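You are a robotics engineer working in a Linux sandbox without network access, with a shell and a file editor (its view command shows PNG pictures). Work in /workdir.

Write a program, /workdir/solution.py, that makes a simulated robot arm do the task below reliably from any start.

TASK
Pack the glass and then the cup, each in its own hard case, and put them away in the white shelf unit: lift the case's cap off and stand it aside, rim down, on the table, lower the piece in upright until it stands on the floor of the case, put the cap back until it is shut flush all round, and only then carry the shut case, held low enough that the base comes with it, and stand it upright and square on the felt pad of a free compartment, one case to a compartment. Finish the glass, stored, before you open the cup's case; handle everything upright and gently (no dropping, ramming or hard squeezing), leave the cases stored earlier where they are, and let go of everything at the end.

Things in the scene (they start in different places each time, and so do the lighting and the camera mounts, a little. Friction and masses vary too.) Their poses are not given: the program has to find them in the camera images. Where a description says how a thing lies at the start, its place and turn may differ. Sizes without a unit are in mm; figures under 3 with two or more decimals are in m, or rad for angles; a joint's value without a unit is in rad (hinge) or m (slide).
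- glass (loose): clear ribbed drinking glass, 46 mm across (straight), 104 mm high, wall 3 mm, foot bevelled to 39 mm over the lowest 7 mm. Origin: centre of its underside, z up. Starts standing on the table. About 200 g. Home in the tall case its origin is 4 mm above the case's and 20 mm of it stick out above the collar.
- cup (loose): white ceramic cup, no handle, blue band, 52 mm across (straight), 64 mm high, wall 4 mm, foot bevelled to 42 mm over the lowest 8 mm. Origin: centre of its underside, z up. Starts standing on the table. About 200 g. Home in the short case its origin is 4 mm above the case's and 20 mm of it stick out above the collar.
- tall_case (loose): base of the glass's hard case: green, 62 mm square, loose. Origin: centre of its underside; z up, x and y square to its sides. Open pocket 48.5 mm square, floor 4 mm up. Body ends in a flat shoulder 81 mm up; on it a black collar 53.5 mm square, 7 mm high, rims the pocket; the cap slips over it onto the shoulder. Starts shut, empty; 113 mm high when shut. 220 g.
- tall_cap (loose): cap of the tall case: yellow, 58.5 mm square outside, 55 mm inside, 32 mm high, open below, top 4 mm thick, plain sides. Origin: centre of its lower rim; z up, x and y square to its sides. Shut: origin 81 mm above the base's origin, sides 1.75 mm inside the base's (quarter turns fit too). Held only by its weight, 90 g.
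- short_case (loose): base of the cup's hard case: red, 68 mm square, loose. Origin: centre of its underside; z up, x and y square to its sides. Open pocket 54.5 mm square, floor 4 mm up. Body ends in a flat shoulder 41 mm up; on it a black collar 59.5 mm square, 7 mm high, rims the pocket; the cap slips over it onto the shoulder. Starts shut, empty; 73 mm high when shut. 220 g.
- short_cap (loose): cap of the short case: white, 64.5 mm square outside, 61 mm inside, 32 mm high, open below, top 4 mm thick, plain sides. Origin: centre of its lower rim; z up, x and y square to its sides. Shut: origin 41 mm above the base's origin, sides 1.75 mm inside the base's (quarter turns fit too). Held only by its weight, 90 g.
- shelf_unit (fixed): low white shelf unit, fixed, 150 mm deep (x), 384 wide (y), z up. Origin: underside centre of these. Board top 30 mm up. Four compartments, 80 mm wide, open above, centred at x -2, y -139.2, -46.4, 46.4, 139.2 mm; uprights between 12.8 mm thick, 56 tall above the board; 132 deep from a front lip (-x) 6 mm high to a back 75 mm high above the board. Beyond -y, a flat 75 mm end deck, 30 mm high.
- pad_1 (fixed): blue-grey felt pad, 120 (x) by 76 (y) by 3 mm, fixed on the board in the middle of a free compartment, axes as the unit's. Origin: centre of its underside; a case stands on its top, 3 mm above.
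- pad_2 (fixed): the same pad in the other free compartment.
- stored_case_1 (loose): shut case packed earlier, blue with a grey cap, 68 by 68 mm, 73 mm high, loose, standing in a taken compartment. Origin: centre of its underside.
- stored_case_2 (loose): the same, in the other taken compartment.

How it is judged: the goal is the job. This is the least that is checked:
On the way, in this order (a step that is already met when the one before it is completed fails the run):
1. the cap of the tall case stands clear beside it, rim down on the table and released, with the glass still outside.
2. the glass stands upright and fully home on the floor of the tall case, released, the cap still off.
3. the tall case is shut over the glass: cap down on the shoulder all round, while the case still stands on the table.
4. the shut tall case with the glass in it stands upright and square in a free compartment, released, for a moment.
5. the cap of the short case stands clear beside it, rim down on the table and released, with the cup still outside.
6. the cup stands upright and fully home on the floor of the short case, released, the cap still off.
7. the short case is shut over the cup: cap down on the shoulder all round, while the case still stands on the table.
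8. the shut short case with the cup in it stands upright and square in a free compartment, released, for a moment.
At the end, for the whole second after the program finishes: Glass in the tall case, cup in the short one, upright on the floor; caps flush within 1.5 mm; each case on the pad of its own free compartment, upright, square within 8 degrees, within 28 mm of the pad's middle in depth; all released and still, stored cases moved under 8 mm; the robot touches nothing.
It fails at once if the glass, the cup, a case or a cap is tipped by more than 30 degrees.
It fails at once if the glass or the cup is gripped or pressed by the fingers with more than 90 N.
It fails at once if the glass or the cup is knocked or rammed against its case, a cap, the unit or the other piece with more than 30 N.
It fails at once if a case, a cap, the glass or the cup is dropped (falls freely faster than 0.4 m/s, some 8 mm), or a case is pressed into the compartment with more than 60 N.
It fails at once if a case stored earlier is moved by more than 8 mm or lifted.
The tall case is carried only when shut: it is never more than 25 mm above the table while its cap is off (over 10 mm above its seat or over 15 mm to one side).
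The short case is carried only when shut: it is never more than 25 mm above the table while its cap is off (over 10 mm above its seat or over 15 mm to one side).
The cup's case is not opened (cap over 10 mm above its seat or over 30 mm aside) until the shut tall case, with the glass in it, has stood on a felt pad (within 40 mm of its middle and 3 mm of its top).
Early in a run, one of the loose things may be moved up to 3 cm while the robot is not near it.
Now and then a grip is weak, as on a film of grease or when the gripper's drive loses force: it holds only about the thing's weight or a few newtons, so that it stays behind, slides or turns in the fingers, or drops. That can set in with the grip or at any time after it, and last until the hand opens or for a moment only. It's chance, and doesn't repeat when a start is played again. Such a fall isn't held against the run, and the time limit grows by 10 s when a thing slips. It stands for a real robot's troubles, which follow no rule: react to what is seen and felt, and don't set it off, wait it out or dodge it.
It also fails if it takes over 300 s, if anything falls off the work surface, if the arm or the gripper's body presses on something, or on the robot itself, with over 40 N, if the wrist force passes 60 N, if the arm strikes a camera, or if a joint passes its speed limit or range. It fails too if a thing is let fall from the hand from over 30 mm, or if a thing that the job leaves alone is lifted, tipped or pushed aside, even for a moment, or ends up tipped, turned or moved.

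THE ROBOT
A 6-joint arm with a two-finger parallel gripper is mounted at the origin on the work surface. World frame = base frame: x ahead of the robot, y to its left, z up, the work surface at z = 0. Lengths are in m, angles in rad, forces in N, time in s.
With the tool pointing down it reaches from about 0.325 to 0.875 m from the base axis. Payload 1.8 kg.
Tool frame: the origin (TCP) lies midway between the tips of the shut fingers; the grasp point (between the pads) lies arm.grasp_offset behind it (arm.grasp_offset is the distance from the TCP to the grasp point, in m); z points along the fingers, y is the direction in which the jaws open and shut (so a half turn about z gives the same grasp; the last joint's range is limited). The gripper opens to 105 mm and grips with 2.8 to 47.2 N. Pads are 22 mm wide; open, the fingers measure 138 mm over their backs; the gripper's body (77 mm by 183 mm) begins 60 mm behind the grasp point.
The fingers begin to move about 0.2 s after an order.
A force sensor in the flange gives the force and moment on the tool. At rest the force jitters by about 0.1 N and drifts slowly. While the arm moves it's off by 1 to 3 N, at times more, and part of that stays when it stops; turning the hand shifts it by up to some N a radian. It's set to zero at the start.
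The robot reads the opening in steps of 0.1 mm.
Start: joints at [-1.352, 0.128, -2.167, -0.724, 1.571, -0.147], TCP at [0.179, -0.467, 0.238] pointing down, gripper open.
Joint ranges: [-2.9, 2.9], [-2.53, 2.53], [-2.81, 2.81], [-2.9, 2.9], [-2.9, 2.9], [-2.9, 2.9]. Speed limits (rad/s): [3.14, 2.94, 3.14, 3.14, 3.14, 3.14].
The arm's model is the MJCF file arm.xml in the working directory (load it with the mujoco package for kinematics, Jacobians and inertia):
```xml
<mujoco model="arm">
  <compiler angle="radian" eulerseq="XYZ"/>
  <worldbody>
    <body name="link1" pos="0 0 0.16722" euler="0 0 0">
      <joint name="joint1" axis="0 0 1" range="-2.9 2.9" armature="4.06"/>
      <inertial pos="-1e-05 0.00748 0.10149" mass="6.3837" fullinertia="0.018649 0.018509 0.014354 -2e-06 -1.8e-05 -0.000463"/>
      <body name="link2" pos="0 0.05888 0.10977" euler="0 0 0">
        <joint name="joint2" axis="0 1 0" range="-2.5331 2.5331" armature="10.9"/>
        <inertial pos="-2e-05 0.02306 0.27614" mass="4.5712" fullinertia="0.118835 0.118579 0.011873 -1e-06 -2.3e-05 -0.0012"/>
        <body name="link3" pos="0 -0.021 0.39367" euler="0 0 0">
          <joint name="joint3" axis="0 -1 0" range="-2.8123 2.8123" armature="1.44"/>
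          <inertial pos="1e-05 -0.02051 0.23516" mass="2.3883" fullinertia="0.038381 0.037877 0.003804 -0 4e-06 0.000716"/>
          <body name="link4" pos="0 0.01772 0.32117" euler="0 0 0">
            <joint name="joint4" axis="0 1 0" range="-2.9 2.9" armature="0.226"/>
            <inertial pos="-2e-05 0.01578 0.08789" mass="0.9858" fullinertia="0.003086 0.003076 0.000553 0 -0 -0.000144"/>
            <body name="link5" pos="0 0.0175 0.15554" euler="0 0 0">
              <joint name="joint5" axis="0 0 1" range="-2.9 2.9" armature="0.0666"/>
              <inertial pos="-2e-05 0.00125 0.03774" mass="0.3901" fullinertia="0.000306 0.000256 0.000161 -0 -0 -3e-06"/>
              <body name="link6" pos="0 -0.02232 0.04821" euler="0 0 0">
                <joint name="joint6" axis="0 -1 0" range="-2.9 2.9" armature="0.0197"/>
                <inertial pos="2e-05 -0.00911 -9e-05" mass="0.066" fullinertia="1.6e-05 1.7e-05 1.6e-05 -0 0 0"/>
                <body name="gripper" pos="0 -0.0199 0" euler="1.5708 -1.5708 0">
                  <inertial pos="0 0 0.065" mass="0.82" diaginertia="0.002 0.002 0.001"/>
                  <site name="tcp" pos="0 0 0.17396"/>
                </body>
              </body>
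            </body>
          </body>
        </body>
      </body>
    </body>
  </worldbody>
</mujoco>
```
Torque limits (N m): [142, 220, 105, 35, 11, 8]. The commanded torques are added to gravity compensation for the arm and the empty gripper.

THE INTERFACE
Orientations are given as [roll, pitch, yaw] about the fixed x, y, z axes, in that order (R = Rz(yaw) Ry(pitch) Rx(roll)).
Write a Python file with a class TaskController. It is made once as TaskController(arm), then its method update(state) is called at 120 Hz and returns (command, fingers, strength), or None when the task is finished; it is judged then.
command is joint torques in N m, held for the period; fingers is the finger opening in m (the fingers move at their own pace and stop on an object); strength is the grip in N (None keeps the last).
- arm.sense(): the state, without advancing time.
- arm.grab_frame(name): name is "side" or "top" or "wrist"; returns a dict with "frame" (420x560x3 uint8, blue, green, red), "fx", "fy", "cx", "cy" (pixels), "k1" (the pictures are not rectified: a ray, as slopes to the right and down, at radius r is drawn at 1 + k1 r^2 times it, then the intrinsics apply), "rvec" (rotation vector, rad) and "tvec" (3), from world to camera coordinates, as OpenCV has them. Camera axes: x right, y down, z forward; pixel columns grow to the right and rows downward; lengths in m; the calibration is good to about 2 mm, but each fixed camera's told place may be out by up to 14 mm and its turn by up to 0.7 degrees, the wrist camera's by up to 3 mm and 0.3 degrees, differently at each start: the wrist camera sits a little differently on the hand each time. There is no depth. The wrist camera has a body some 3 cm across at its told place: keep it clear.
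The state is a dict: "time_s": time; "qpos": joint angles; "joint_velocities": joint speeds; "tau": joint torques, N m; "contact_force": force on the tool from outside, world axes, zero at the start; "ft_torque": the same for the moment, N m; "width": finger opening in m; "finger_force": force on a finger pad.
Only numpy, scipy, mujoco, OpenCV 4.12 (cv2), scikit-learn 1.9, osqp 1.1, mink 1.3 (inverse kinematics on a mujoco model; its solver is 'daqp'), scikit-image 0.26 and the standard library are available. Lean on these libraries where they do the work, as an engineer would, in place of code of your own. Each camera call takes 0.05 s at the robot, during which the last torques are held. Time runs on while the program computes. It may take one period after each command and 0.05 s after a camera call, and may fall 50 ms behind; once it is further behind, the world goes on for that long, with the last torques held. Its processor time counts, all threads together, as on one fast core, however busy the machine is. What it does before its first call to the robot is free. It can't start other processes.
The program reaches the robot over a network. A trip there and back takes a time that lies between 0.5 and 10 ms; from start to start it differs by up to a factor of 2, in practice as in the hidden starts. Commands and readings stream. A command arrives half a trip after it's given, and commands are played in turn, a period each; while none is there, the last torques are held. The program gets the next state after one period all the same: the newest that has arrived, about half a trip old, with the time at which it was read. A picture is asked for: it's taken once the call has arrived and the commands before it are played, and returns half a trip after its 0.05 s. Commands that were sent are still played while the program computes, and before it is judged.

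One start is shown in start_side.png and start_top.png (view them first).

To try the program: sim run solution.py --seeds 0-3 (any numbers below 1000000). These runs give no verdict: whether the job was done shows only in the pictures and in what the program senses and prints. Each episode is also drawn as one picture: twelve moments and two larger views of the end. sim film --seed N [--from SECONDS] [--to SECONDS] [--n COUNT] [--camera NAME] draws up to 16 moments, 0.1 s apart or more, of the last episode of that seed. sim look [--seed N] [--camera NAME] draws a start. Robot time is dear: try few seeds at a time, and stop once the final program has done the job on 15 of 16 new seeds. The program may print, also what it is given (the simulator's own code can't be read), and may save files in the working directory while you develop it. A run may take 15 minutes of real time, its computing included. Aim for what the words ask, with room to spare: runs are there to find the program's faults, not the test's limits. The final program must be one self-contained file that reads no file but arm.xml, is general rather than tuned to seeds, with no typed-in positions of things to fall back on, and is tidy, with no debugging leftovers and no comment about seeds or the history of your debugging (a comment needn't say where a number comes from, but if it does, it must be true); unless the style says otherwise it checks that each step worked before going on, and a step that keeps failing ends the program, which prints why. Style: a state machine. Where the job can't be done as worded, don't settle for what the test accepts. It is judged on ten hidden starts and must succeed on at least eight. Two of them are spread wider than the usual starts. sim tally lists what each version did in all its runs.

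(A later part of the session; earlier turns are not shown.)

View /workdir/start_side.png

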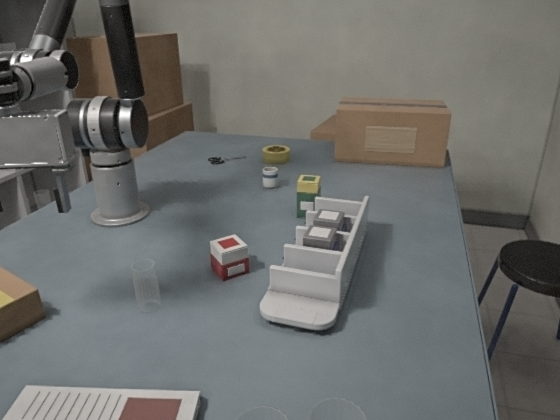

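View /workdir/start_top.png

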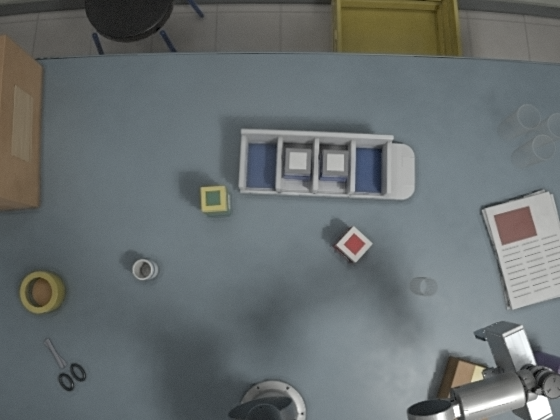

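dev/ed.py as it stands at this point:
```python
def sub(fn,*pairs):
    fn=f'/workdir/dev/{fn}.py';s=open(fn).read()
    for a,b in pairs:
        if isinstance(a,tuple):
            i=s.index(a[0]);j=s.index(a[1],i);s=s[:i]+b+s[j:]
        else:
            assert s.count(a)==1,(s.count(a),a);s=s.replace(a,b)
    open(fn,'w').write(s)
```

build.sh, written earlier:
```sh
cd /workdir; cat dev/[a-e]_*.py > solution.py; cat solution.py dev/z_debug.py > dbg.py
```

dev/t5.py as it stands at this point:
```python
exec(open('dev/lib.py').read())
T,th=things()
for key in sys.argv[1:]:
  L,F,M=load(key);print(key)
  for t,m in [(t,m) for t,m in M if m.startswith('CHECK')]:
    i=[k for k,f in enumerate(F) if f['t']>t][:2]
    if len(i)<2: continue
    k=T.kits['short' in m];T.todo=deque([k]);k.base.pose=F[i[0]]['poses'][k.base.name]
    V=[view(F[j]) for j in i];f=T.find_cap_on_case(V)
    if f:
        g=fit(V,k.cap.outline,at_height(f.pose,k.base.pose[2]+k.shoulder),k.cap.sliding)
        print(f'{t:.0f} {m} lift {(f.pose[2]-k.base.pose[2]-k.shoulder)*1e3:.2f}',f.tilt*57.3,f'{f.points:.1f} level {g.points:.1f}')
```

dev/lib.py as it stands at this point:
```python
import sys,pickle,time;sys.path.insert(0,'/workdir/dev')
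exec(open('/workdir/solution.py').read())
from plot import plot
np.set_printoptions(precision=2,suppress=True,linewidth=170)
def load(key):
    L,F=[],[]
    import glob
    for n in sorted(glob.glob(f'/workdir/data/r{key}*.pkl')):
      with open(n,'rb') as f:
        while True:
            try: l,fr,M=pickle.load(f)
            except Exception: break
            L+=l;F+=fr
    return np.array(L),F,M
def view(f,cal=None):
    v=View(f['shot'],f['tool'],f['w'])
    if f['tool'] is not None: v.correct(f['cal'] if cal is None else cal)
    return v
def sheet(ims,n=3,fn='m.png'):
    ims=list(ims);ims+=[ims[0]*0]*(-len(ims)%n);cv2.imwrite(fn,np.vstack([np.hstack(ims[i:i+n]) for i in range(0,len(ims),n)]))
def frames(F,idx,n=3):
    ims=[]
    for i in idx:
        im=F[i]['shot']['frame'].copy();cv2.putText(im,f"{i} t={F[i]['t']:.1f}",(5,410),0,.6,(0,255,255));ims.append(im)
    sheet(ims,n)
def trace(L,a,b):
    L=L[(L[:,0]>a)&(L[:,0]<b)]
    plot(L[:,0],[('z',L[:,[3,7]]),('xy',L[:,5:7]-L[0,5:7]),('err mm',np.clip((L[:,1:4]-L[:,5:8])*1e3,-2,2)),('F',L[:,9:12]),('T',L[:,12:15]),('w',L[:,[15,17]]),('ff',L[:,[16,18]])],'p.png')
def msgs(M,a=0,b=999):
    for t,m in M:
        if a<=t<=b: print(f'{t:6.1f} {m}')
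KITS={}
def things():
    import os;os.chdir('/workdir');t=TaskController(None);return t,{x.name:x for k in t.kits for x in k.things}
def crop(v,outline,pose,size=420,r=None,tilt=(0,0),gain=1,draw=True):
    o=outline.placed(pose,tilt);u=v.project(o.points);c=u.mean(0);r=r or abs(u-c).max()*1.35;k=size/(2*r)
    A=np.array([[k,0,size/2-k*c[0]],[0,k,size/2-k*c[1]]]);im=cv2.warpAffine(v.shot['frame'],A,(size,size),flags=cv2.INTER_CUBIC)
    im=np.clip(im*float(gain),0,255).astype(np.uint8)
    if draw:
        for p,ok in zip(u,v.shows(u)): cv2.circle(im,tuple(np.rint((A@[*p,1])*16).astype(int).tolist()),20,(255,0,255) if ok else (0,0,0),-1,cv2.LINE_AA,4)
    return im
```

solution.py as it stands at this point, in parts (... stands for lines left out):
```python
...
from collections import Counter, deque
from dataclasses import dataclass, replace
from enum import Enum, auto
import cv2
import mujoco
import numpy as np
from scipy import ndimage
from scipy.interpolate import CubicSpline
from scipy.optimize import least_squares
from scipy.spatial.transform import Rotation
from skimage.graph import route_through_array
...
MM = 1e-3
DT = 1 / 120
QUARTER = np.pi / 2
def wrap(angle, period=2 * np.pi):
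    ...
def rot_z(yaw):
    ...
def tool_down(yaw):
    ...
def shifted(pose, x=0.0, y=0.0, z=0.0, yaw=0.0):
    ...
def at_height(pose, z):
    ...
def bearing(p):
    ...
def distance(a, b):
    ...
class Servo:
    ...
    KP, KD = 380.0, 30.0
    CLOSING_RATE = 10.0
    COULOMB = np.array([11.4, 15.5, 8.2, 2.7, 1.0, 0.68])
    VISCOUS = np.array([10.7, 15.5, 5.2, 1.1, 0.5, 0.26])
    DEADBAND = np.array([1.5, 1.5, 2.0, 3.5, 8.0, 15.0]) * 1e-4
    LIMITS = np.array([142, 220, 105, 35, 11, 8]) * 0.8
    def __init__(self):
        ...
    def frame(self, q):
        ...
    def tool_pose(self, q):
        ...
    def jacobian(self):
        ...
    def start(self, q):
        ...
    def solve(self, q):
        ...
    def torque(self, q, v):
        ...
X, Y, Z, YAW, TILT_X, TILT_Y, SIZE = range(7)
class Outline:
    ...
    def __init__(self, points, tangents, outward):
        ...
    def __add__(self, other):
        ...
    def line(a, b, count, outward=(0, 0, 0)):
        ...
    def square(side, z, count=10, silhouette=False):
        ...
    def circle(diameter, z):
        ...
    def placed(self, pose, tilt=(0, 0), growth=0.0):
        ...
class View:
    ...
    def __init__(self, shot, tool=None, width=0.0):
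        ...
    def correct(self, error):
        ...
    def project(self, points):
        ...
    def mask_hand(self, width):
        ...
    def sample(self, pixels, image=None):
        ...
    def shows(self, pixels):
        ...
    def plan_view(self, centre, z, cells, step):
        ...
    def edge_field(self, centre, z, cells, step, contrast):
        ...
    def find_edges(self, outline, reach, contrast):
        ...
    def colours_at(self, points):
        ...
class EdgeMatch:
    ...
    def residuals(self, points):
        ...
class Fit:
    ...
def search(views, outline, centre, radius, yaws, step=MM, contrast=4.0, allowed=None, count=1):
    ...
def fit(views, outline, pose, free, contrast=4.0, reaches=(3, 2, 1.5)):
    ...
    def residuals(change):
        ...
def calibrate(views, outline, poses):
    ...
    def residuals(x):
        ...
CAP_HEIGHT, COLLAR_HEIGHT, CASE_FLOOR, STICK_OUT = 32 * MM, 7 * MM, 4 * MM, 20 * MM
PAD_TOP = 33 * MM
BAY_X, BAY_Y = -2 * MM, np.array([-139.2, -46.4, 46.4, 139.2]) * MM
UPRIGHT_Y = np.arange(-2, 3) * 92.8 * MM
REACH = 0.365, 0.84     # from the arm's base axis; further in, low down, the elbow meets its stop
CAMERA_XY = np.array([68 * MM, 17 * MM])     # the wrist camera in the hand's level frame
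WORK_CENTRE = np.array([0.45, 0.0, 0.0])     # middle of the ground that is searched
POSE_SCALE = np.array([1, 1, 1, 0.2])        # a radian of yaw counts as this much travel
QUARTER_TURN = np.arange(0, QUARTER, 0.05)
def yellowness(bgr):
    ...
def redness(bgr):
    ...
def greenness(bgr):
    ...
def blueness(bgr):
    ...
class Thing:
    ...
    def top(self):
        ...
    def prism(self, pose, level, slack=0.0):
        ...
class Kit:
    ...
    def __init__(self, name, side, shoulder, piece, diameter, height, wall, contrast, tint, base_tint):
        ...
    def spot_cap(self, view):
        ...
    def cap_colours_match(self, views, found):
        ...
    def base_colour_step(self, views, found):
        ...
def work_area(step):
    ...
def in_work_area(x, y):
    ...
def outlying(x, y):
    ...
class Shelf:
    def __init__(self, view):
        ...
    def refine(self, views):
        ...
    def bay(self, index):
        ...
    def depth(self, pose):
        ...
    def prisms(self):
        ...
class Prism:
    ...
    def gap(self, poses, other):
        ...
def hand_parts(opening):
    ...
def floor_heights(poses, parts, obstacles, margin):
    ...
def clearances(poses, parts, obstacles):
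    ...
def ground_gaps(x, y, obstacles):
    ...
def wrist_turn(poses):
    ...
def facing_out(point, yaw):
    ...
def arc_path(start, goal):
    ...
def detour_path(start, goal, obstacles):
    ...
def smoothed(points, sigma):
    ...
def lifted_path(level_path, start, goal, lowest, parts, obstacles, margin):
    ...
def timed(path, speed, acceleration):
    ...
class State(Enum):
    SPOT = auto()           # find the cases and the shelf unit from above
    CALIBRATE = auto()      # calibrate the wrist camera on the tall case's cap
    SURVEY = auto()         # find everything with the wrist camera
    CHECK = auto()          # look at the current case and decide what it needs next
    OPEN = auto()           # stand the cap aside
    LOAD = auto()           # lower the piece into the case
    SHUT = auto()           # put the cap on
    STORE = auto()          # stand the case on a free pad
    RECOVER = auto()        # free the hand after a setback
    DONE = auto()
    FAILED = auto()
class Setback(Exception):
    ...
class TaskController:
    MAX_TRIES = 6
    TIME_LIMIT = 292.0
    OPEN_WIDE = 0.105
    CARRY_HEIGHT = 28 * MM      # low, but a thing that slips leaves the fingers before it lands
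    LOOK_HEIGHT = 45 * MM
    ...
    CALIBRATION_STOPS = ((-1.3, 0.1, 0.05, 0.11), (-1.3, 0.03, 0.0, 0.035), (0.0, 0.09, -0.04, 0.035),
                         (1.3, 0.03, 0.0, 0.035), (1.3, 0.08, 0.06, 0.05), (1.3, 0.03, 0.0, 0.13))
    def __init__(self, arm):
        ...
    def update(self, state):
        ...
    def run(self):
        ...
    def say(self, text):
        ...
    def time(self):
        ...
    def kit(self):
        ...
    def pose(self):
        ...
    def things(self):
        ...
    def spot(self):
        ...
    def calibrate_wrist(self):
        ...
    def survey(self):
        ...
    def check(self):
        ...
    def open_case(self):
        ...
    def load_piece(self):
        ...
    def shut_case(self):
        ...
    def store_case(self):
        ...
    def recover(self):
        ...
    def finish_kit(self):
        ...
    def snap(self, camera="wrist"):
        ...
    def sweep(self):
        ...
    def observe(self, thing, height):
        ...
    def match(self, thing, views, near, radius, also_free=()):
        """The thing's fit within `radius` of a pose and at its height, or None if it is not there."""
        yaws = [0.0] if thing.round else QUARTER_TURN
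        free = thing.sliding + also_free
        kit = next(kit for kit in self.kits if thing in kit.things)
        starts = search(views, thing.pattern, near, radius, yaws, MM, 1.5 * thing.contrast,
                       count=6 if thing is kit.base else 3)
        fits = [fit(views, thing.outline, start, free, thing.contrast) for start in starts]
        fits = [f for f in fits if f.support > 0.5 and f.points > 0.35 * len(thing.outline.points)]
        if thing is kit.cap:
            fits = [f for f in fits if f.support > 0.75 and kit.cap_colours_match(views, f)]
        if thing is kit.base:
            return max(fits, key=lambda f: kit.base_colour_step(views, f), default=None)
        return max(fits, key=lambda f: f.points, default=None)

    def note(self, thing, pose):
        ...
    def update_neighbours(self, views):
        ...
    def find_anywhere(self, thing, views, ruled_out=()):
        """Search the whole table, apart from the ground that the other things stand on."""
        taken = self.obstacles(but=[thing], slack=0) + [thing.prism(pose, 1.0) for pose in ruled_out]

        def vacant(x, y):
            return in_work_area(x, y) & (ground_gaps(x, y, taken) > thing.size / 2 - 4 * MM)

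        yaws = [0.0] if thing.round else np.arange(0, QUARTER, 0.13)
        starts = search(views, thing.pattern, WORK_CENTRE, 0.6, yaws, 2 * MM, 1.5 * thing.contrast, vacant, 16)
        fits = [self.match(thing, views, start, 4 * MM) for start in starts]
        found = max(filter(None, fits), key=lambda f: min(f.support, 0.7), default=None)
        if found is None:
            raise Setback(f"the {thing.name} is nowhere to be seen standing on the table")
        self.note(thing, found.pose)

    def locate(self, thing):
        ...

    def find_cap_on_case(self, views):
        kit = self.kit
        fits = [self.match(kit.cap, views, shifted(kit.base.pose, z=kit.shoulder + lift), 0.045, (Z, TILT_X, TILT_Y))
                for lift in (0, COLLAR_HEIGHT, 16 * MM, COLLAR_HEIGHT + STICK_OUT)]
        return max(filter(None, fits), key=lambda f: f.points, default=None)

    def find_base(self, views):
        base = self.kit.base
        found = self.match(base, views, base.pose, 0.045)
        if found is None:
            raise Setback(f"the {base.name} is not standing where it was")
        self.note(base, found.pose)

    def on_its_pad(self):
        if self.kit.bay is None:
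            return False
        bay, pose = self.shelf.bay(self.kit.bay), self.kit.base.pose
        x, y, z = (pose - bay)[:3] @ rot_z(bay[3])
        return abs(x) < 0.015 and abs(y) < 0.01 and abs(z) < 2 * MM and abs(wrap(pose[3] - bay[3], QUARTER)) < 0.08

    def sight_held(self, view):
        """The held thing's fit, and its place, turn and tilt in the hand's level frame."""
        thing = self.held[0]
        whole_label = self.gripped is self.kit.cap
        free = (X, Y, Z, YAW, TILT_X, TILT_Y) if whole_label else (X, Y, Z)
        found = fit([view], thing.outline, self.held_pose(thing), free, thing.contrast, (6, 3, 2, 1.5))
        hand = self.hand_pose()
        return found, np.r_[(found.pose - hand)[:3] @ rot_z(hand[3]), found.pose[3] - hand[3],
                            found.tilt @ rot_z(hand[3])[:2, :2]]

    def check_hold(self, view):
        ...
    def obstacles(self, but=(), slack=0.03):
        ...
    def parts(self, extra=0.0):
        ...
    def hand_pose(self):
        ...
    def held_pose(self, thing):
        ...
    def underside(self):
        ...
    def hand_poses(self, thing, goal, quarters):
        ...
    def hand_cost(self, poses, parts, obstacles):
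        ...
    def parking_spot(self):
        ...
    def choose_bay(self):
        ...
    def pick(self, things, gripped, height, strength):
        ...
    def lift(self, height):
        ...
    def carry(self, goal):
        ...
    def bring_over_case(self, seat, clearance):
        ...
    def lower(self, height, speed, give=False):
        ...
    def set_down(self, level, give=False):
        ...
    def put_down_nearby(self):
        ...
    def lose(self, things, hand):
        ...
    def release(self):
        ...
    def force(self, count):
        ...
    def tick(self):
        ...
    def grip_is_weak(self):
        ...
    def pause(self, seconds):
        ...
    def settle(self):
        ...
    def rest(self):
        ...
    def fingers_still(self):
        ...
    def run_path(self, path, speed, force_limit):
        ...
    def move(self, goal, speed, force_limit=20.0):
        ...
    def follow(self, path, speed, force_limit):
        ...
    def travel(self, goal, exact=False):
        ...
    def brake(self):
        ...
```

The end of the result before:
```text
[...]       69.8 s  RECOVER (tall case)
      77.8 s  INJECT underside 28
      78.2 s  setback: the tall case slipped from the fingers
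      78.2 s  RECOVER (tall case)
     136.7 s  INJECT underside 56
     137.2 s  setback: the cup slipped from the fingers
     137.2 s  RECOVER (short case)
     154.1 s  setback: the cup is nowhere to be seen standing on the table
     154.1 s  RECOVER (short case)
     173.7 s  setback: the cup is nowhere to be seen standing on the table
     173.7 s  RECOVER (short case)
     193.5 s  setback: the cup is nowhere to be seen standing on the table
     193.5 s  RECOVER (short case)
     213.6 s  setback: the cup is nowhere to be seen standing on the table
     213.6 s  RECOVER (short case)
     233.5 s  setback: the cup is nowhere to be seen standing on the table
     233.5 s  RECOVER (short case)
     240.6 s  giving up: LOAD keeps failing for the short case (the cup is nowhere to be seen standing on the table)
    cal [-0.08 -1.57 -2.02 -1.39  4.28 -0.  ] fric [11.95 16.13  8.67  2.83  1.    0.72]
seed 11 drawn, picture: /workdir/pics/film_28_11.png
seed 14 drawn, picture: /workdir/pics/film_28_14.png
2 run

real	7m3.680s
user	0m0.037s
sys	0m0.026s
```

```bash
cd /workdir; python - <<'E'
exec(open('dev/lib.py').read())
T,th=things()
L,F,M=load('0715');msgs([m for m in M if 'None' not in m[1]],122,147);i=[k for k,f in enumerate(F) if f['t']>125][0];print(i)
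b=th['short case'];p=F[i]['poses']['short case'];V=[view(F[i]),view(F[i+1])]
for st in search(V,b.pattern,p,.045,QUARTER_TURN,MM,6,count=6):
    f=fit(V,b.outline,st,b.sliding);print(f.pose*1e3,f.support,f.points,T.kits[1].base_colour_step(V,f))
j=[k for k,f in enumerate(F) if f['t']>141][0]
a=[F[k]['shot']['frame'] for k in (i,i+1,j,j+1)]
L,F,M=load('9954');j=[k for k,f in enumerate(F) if f['t']>137.2][0]
sheet(a+[F[k]['shot']['frame'] for k in (j,j+1)])
E
```

View /workdir/m.png

```text
 124.7     match short cap [60, 61] near [333.71 192.19   0.  ] -> [333.61 192.21   0.    30.06] tilt [0. 0.] sup 1.00 n 111.4
 124.7 CHECK (short case)
 126.7 setback: the short case is not standing where it was
 126.7 RECOVER (short case)
 128.3 CHECK (short case)
 130.5     match short case [64, 65] near [376.67 335.84   0.  ] -> [376.77 335.65   0.     1.42] tilt [0. 0.] sup 0.60 n 54.5
 130.5 LOAD (short case)
 133.3     match cup [66, 67] near [508.52  88.05   0.  ] -> [508.61  87.79   0.     0.  ] tilt [0. 0.] sup 0.97 n 178.0
 133.3     match cup [66, 67] near [508.61  87.79   0.  ] -> [508.61  87.79   0.     0.  ] tilt [0. 0.] sup 0.97 n 177.9
 136.7     sight cup [69] [ -0.22  -0.31 -48.52   0.     0.     0.  ] sup 0.82 n 59 w 51.3 ff 14.0 off [  0.04   0.   -47.9    0.  ]
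 140.3     sight cup [70] [  0.18  -0.21 -47.13   0.     0.     0.  ] sup 0.84 n 60 w 51.3 ff 14.0 off [  0.04   0.   -47.9    0.  ]
 140.3     match short case [70] near [376.77 335.65   0.  ] -> [376.71 335.69   0.     1.67] tilt [0. 0.] sup 0.57 n 39.4
 140.4 INJECT underside 56
 140.9 setback: the cup slipped from the fingers
 140.9 RECOVER (short case)
 142.2 CHECK (short case)
 143.6 setback: the short case is not standing where it was
 143.6 RECOVER (short case)
 145.4 CHECK (short case)
62
[376.7  335.73   0.    31.97] 0.42857142857142855 46.79554636890024 0.12721
[376.57 338.76   0.    29.11] 0.4642857142857143 41.37201458202073 0.08123925
[373.72 335.6    0.    28.97] 0.42857142857142855 45.912916664711176 0.069429845
[376.76 332.95   0.    29.47] 0.40476190476190477 35.61767631715298 0.07037215
[376.68 335.74   0.    31.18] 0.42857142857142855 46.81335173810582 0.12723985
[ 374.25  336.58    0.   1555.28] 0.34523809523809523 34.079073400986495 0.07553632
```

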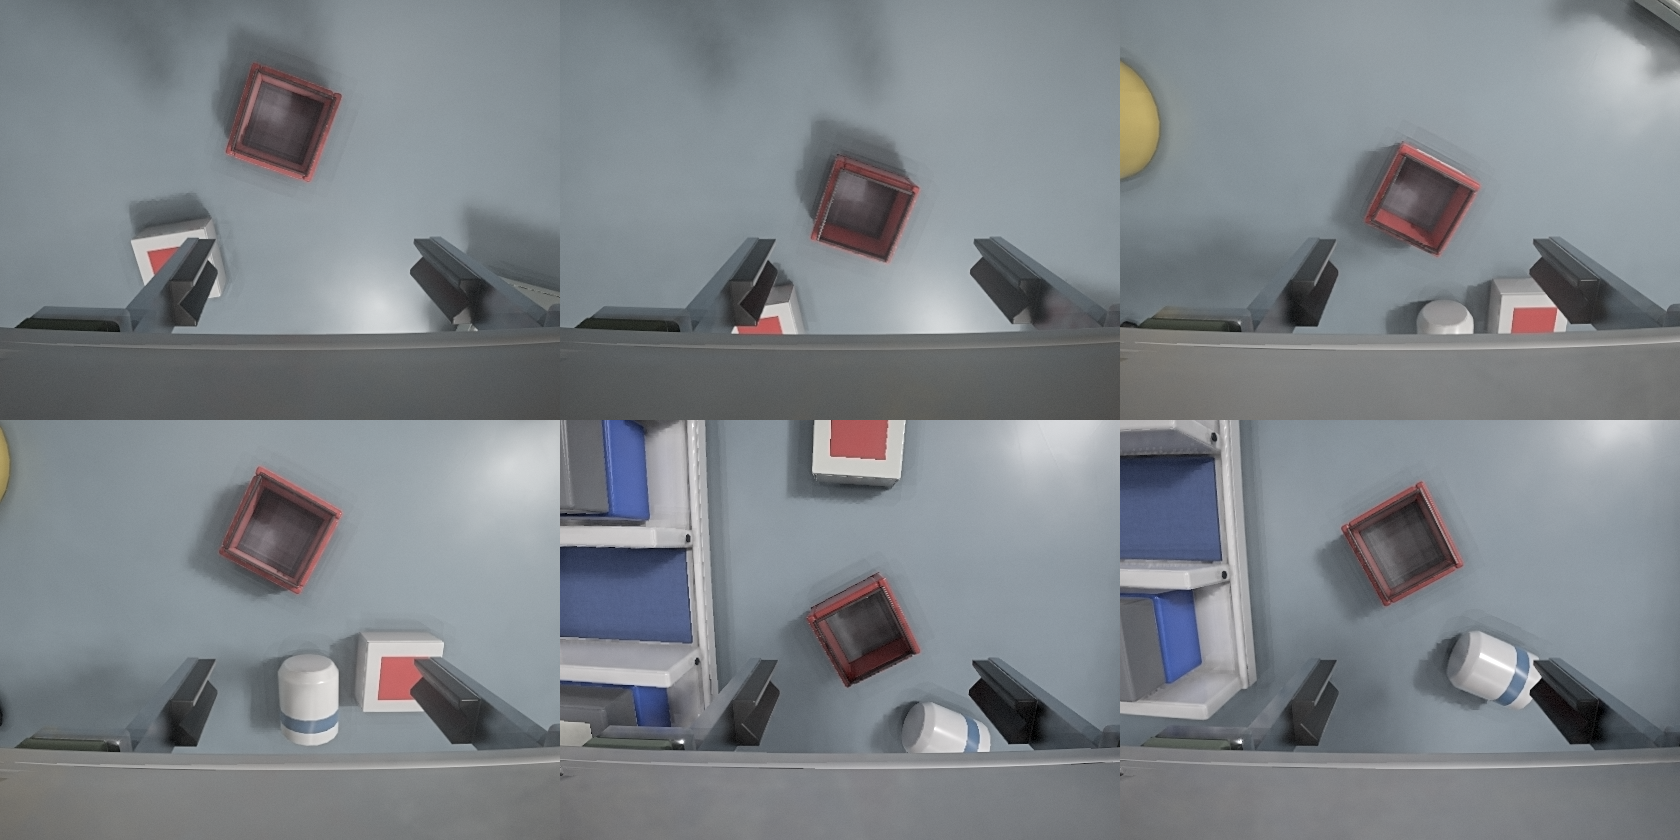

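```bash
cd /workdir; python - <<'E'
exec(open('dev/lib.py').read())
T,th=things()
L,F,M=load('0715');b=th['short case'];p=np.array([.3767,.3357,0,.031])
for ii in ((62,),(63,),(62,63),(64,65),(70,)):
    V=[view(F[i]) for i in ii];f=fit(V,b.outline,p,(X,Y,YAW));g=fit(V,b.outline,f.pose,(X,Y,YAW,SIZE),reaches=(2,1.5));print(ii,f.pose*1e3,f.support,g.pose*1e3,g.support)
    o=b.outline.placed(p);m=V[0].find_edges(o,2,4);print(m.residuals(o.points).round(1))
sheet([crop(view(F[i]),b.outline,p,size=560) for i in (62,63,70)])
E
```

View /workdir/m.png

```text
(62,) [376.66 335.62   0.    29.97] 0.6785714285714286 [376.45 335.41   0.    31.86] 0.8928571428571429
[-0.4 -0.3 -0.4 -0.4 -0.2 -0.2  0.1  0.2 -0.1  0.  -0.   0.   0.  -0.2  0.9  0.  -0.1 -0.  -1.4  0.  -0.  -1.3 -0.1 -0.  -0.  -0.2 -0.1  0.9  0.1  0.4 -0.7 -1.  -0.8
 -0.9 -1.  -1.  -1.1 -1.1 -1.  -1.1 -0.1 -0.4  0.5 -0.8 -0.7 -0.8 -0.9 -0.5 -1.1 -0.8 -0.9 -1.  -0.9 -1.2 -0.2  0.9]
(63,) [374.49 336.46   0.    16.92] 0.9285714285714286 [374.46 336.47   0.    17.35] 0.9642857142857143
[-0.1  1.9  2.   1.   1.2  1.1  1.   1.   1.   1.1  1.1  0.5  1.1  0.7  1.1  1.   0.6]
(62, 63) [376.69 335.74   0.    31.13] 0.4523809523809524 [376.44 335.45   0.    31.59] 0.5952380952380952
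[-0.4 -0.3 -0.4 -0.4 -0.2 -0.2  0.1  0.2 -0.1  0.  -0.   0.   0.  -0.2  0.9  0.  -0.1 -0.  -1.4  0.  -0.  -1.3 -0.1 -0.  -0.  -0.2 -0.1  0.9  0.1  0.4 -0.7 -1.  -0.8
 -0.9 -1.  -1.  -1.1 -1.1 -1.  -1.1 -0.1 -0.4  0.5 -0.8 -0.7 -0.8 -0.9 -0.5 -1.1 -0.8 -0.9 -1.  -0.9 -1.2 -0.2  0.9]
(64, 65) [376.76 335.77   0.    25.42] 0.5119047619047619 [376.76 335.77   0.    25.7 ] 0.5119047619047619
[ 1.3  1.4  1.6  0.9  1.1  1.   1.3  0.7  0.4  0.1 -0.  -0.1 -0.1 -0.1  1.6  1.6  1.5  1.6  1.7  1.5  1.4  1.5  1.5  1.5  1.3  1.6  1.2  0.7]
(70,) [376.7  335.7    0.    29.46] 0.5714285714285714 [376.43 335.52   0.    29.54] 0.7678571428571429
[-0.1 -0.1 -0.   0.   0.  -0.1 -0.  -0.1 -0.1 -0.1 -0.1 -0.1 -0.1 -0.1  0.8 -0.2 -0.   0.1 -1.5 -1.5 -1.5 -1.4 -0.1 -0.1 -0.3 -0.3 -0.3  0.9  0.7  0.6 -0.8 -0.9 -0.9
 -0.8 -0.9 -1.  -1.1 -1.1 -1.  -0.6  0.1 -0.3  1.4 -0.2 -0.7 -1.  -0.2 -1.  -1.1 -0.4 -1.3 -1.1 -1.3 -0.  -0.1  0.7]
```

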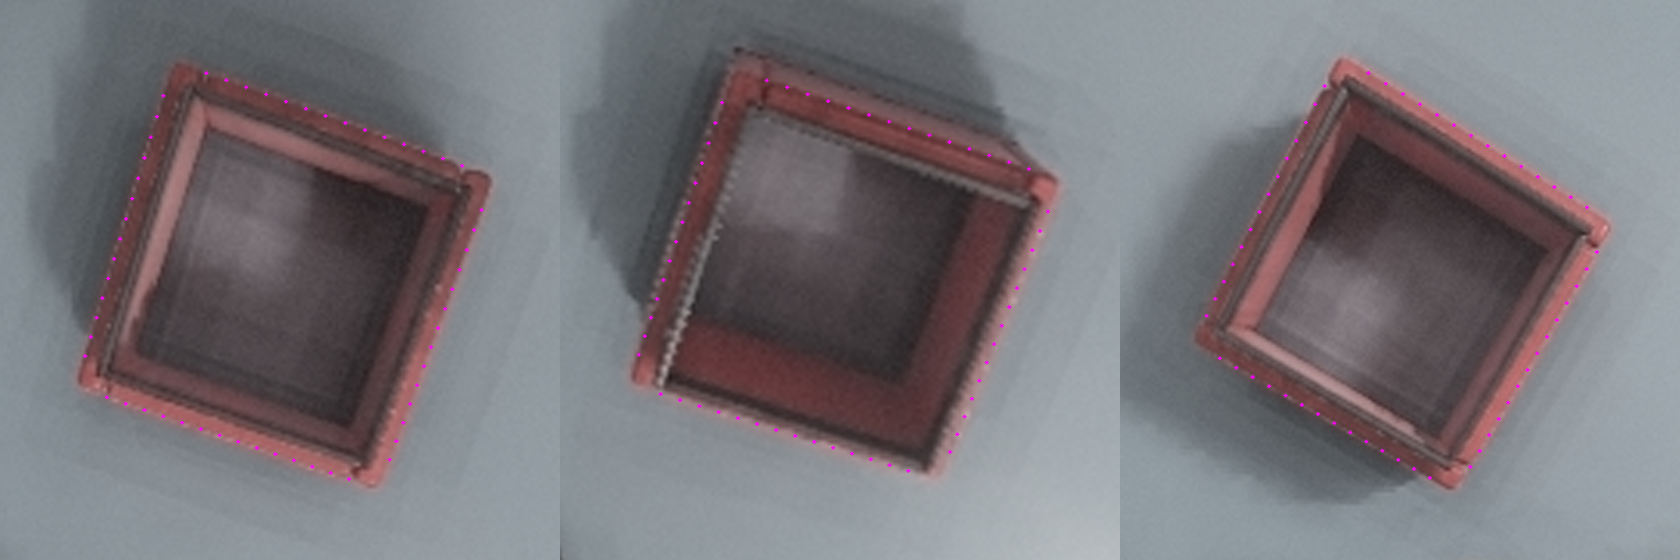

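```bash
cd /workdir; python - <<'E'
import sys;sys.path.insert(0,'/workdir/dev')
from ed import sub
sub('e_task',
("1.5 * thing.contrast,\n                       count=6 if thing is kit.base else 3)","1.5 * thing.contrast, count=3)"),
("        if thing is kit.base:\n            return max(fits, key=lambda f: kit.base_colour_step(views, f), default=None)\n",""),
('''"""The thing's fit within `radius` of a pose and at its height, or None if it is not there."""''','''"""A cap's or a piece's fit within `radius` of a pose, or None if it is not there."""'''),
(("    def find_base","    def on_its_pad"),'''    def find_base(self, views):
        """Measure the open case. Colour tells its outline from its collar's; the view from most
        nearly overhead, where no side wall shows, gives the pose."""
        kit, base = self.kit, self.kit.base
        starts = search(views, base.pattern, base.pose, 0.045, QUARTER_TURN, count=8, contrast=6.0)
        rough = max((fit(views, base.outline, start, base.sliding) for start in starts),
                    key=lambda f: kit.base_colour_step(views, f))
        overhead = min(views, key=lambda view: distance(view.centre, rough.pose))
        found = fit([overhead], base.outline, rough.pose, base.sliding + (SIZE,), reaches=(2, 1.5))
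        if found.support < 0.4 or kit.base_colour_step(views, found) < 0.008:
            raise Setback(f"the {base.name} is not standing where it was")
        self.note(base, found.pose)

'''))
sub('z_debug',("    def sight_held","    def find_base(s,views):\n        super().find_base(views); s.dbg(f'match {s.kit.base.name} {s.kit.base.pose*[1e3,1e3,1e3,57.3]}')\n    def sight_held"))
E
sh dev/build.sh; python - <<'E'
exec(open('dev/lib.py').read())
T,th=things();T.now={'time_s':0};of=fit
def fit(*a,**k):
    global last;last=of(*a,**k);return last
for key in ('0715','9954'):
  L,F,M=load(key)
  for k in T.kits:
    T.todo=deque([k]);ts=[t for t,m in M if 'match '+k.base.name in m]
    for f in F:
      if any(0<=t-f['t']<1.1 for t in ts) and f['cam']=='wrist':
        v=view(f);k.base.pose=f['poses'][k.base.name]
        if distance(v.centre,k.base.pose)<.025:
          T.find_base([v]);print(key,k.name,'%.0f'%f['t'],last.pose*[1e3,1e3,1,57.3],'%.2f %.3f'%(last.support,k.base_colour_step([v],last)))
    k.base.pose=shifted(k.base.pose,.0,.13)
    try: T.find_base([v]);print('FALSE',last,k.base_colour_step([v],last))
    except Setback: print('rejected',last.support,k.base_colour_step([v],last))
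E
```

```text
0715 tall 39 [ 506.51 -389.39    0.     85.19] 0.95 0.021
0715 tall 50 [ 506.61 -389.46    0.     85.25] 0.98 0.019
0715 tall 54 [ 499.45 -380.96    0.     85.9 ] 0.98 0.020
0715 tall 62 [ 499.31 -380.92    0.     85.71] 0.96 0.023
0715 tall 82 [ 522.43 -242.59    0.     52.31] 0.95 0.020
0715 tall 90 [ 522.48 -242.59    0.     52.24] 0.93 0.023
FALSE Fit(pose=array([ 0.41, -0.2 ,  0.  ,  0.91]), tilt=array([0., 0.]), support=np.float64(0.7894736842105263), points=np.float64(14.998163662653777)) 0.011257503
0715 short 126 [376.45 335.41   0.     1.79] 0.89 0.150
0715 short 131 [376.48 335.47   0.     1.57] 0.80 0.149
0715 short 140 [376.44 335.49   0.     1.66] 0.77 0.153
0715 short 144 [382.74 341.19   0.     3.22] 0.79 0.149
0715 short 148 [382.74 341.2    0.     3.27] 0.86 0.150
0715 short 165 [382.9  341.14   0.     3.15] 0.93 0.109
0715 short 184 [382.9  341.09   0.     3.09] 0.93 0.108
0715 short 203 [382.88 341.21   0.     2.96] 0.96 0.108
0715 short 221 [382.91 341.12   0.     3.06] 0.96 0.107
0715 short 240 [382.92 341.2    0.     3.03] 0.96 0.108
rejected 0.14285714285714285 -0.0041787215
9954 tall 45 [ 457.52 -394.33    0.     86.54] 0.95 0.031
9954 tall 55 [ 457.3  -394.29    0.     86.69] 0.96 0.028
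9954 tall 59 [ 457.27 -394.08    0.     87.47] 0.96 0.027
9954 tall 68 [ 457.42 -394.12    0.     87.42] 0.93 0.031
9954 tall 87 [ 486.27 -238.79    0.     83.63] 0.91 0.026
9954 tall 95 [ 486.36 -238.74    0.     83.62] 0.93 0.033
rejected 0.0 -0.00019365674
9954 short 129 [520.82  82.94   0.    23.86] 0.91 0.168
9954 short 137 [520.86  82.99   0.    23.86] 0.91 0.174
9954 short 140 [520.8   82.94   0.    23.87] 0.93 0.168
9954 short 159 [521.04  82.97   0.    23.94] 0.82 0.170
9954 short 179 [521.06  82.96   0.    24.04] 0.73 0.170
9954 short 199 [521.06  82.94   0.    24.  ] 0.86 0.171
9954 short 219 [521.1   82.97   0.    24.1 ] 0.80 0.171
9954 short 240 [521.07  82.95   0.    23.98] 0.79 0.171
FALSE Fit(pose=array([0.47, 0.17, 0.  , 1.08]), tilt=array([0., 0.]), support=np.float64(0.4), points=np.float64(10.36584034411498)) 0.010133129
```

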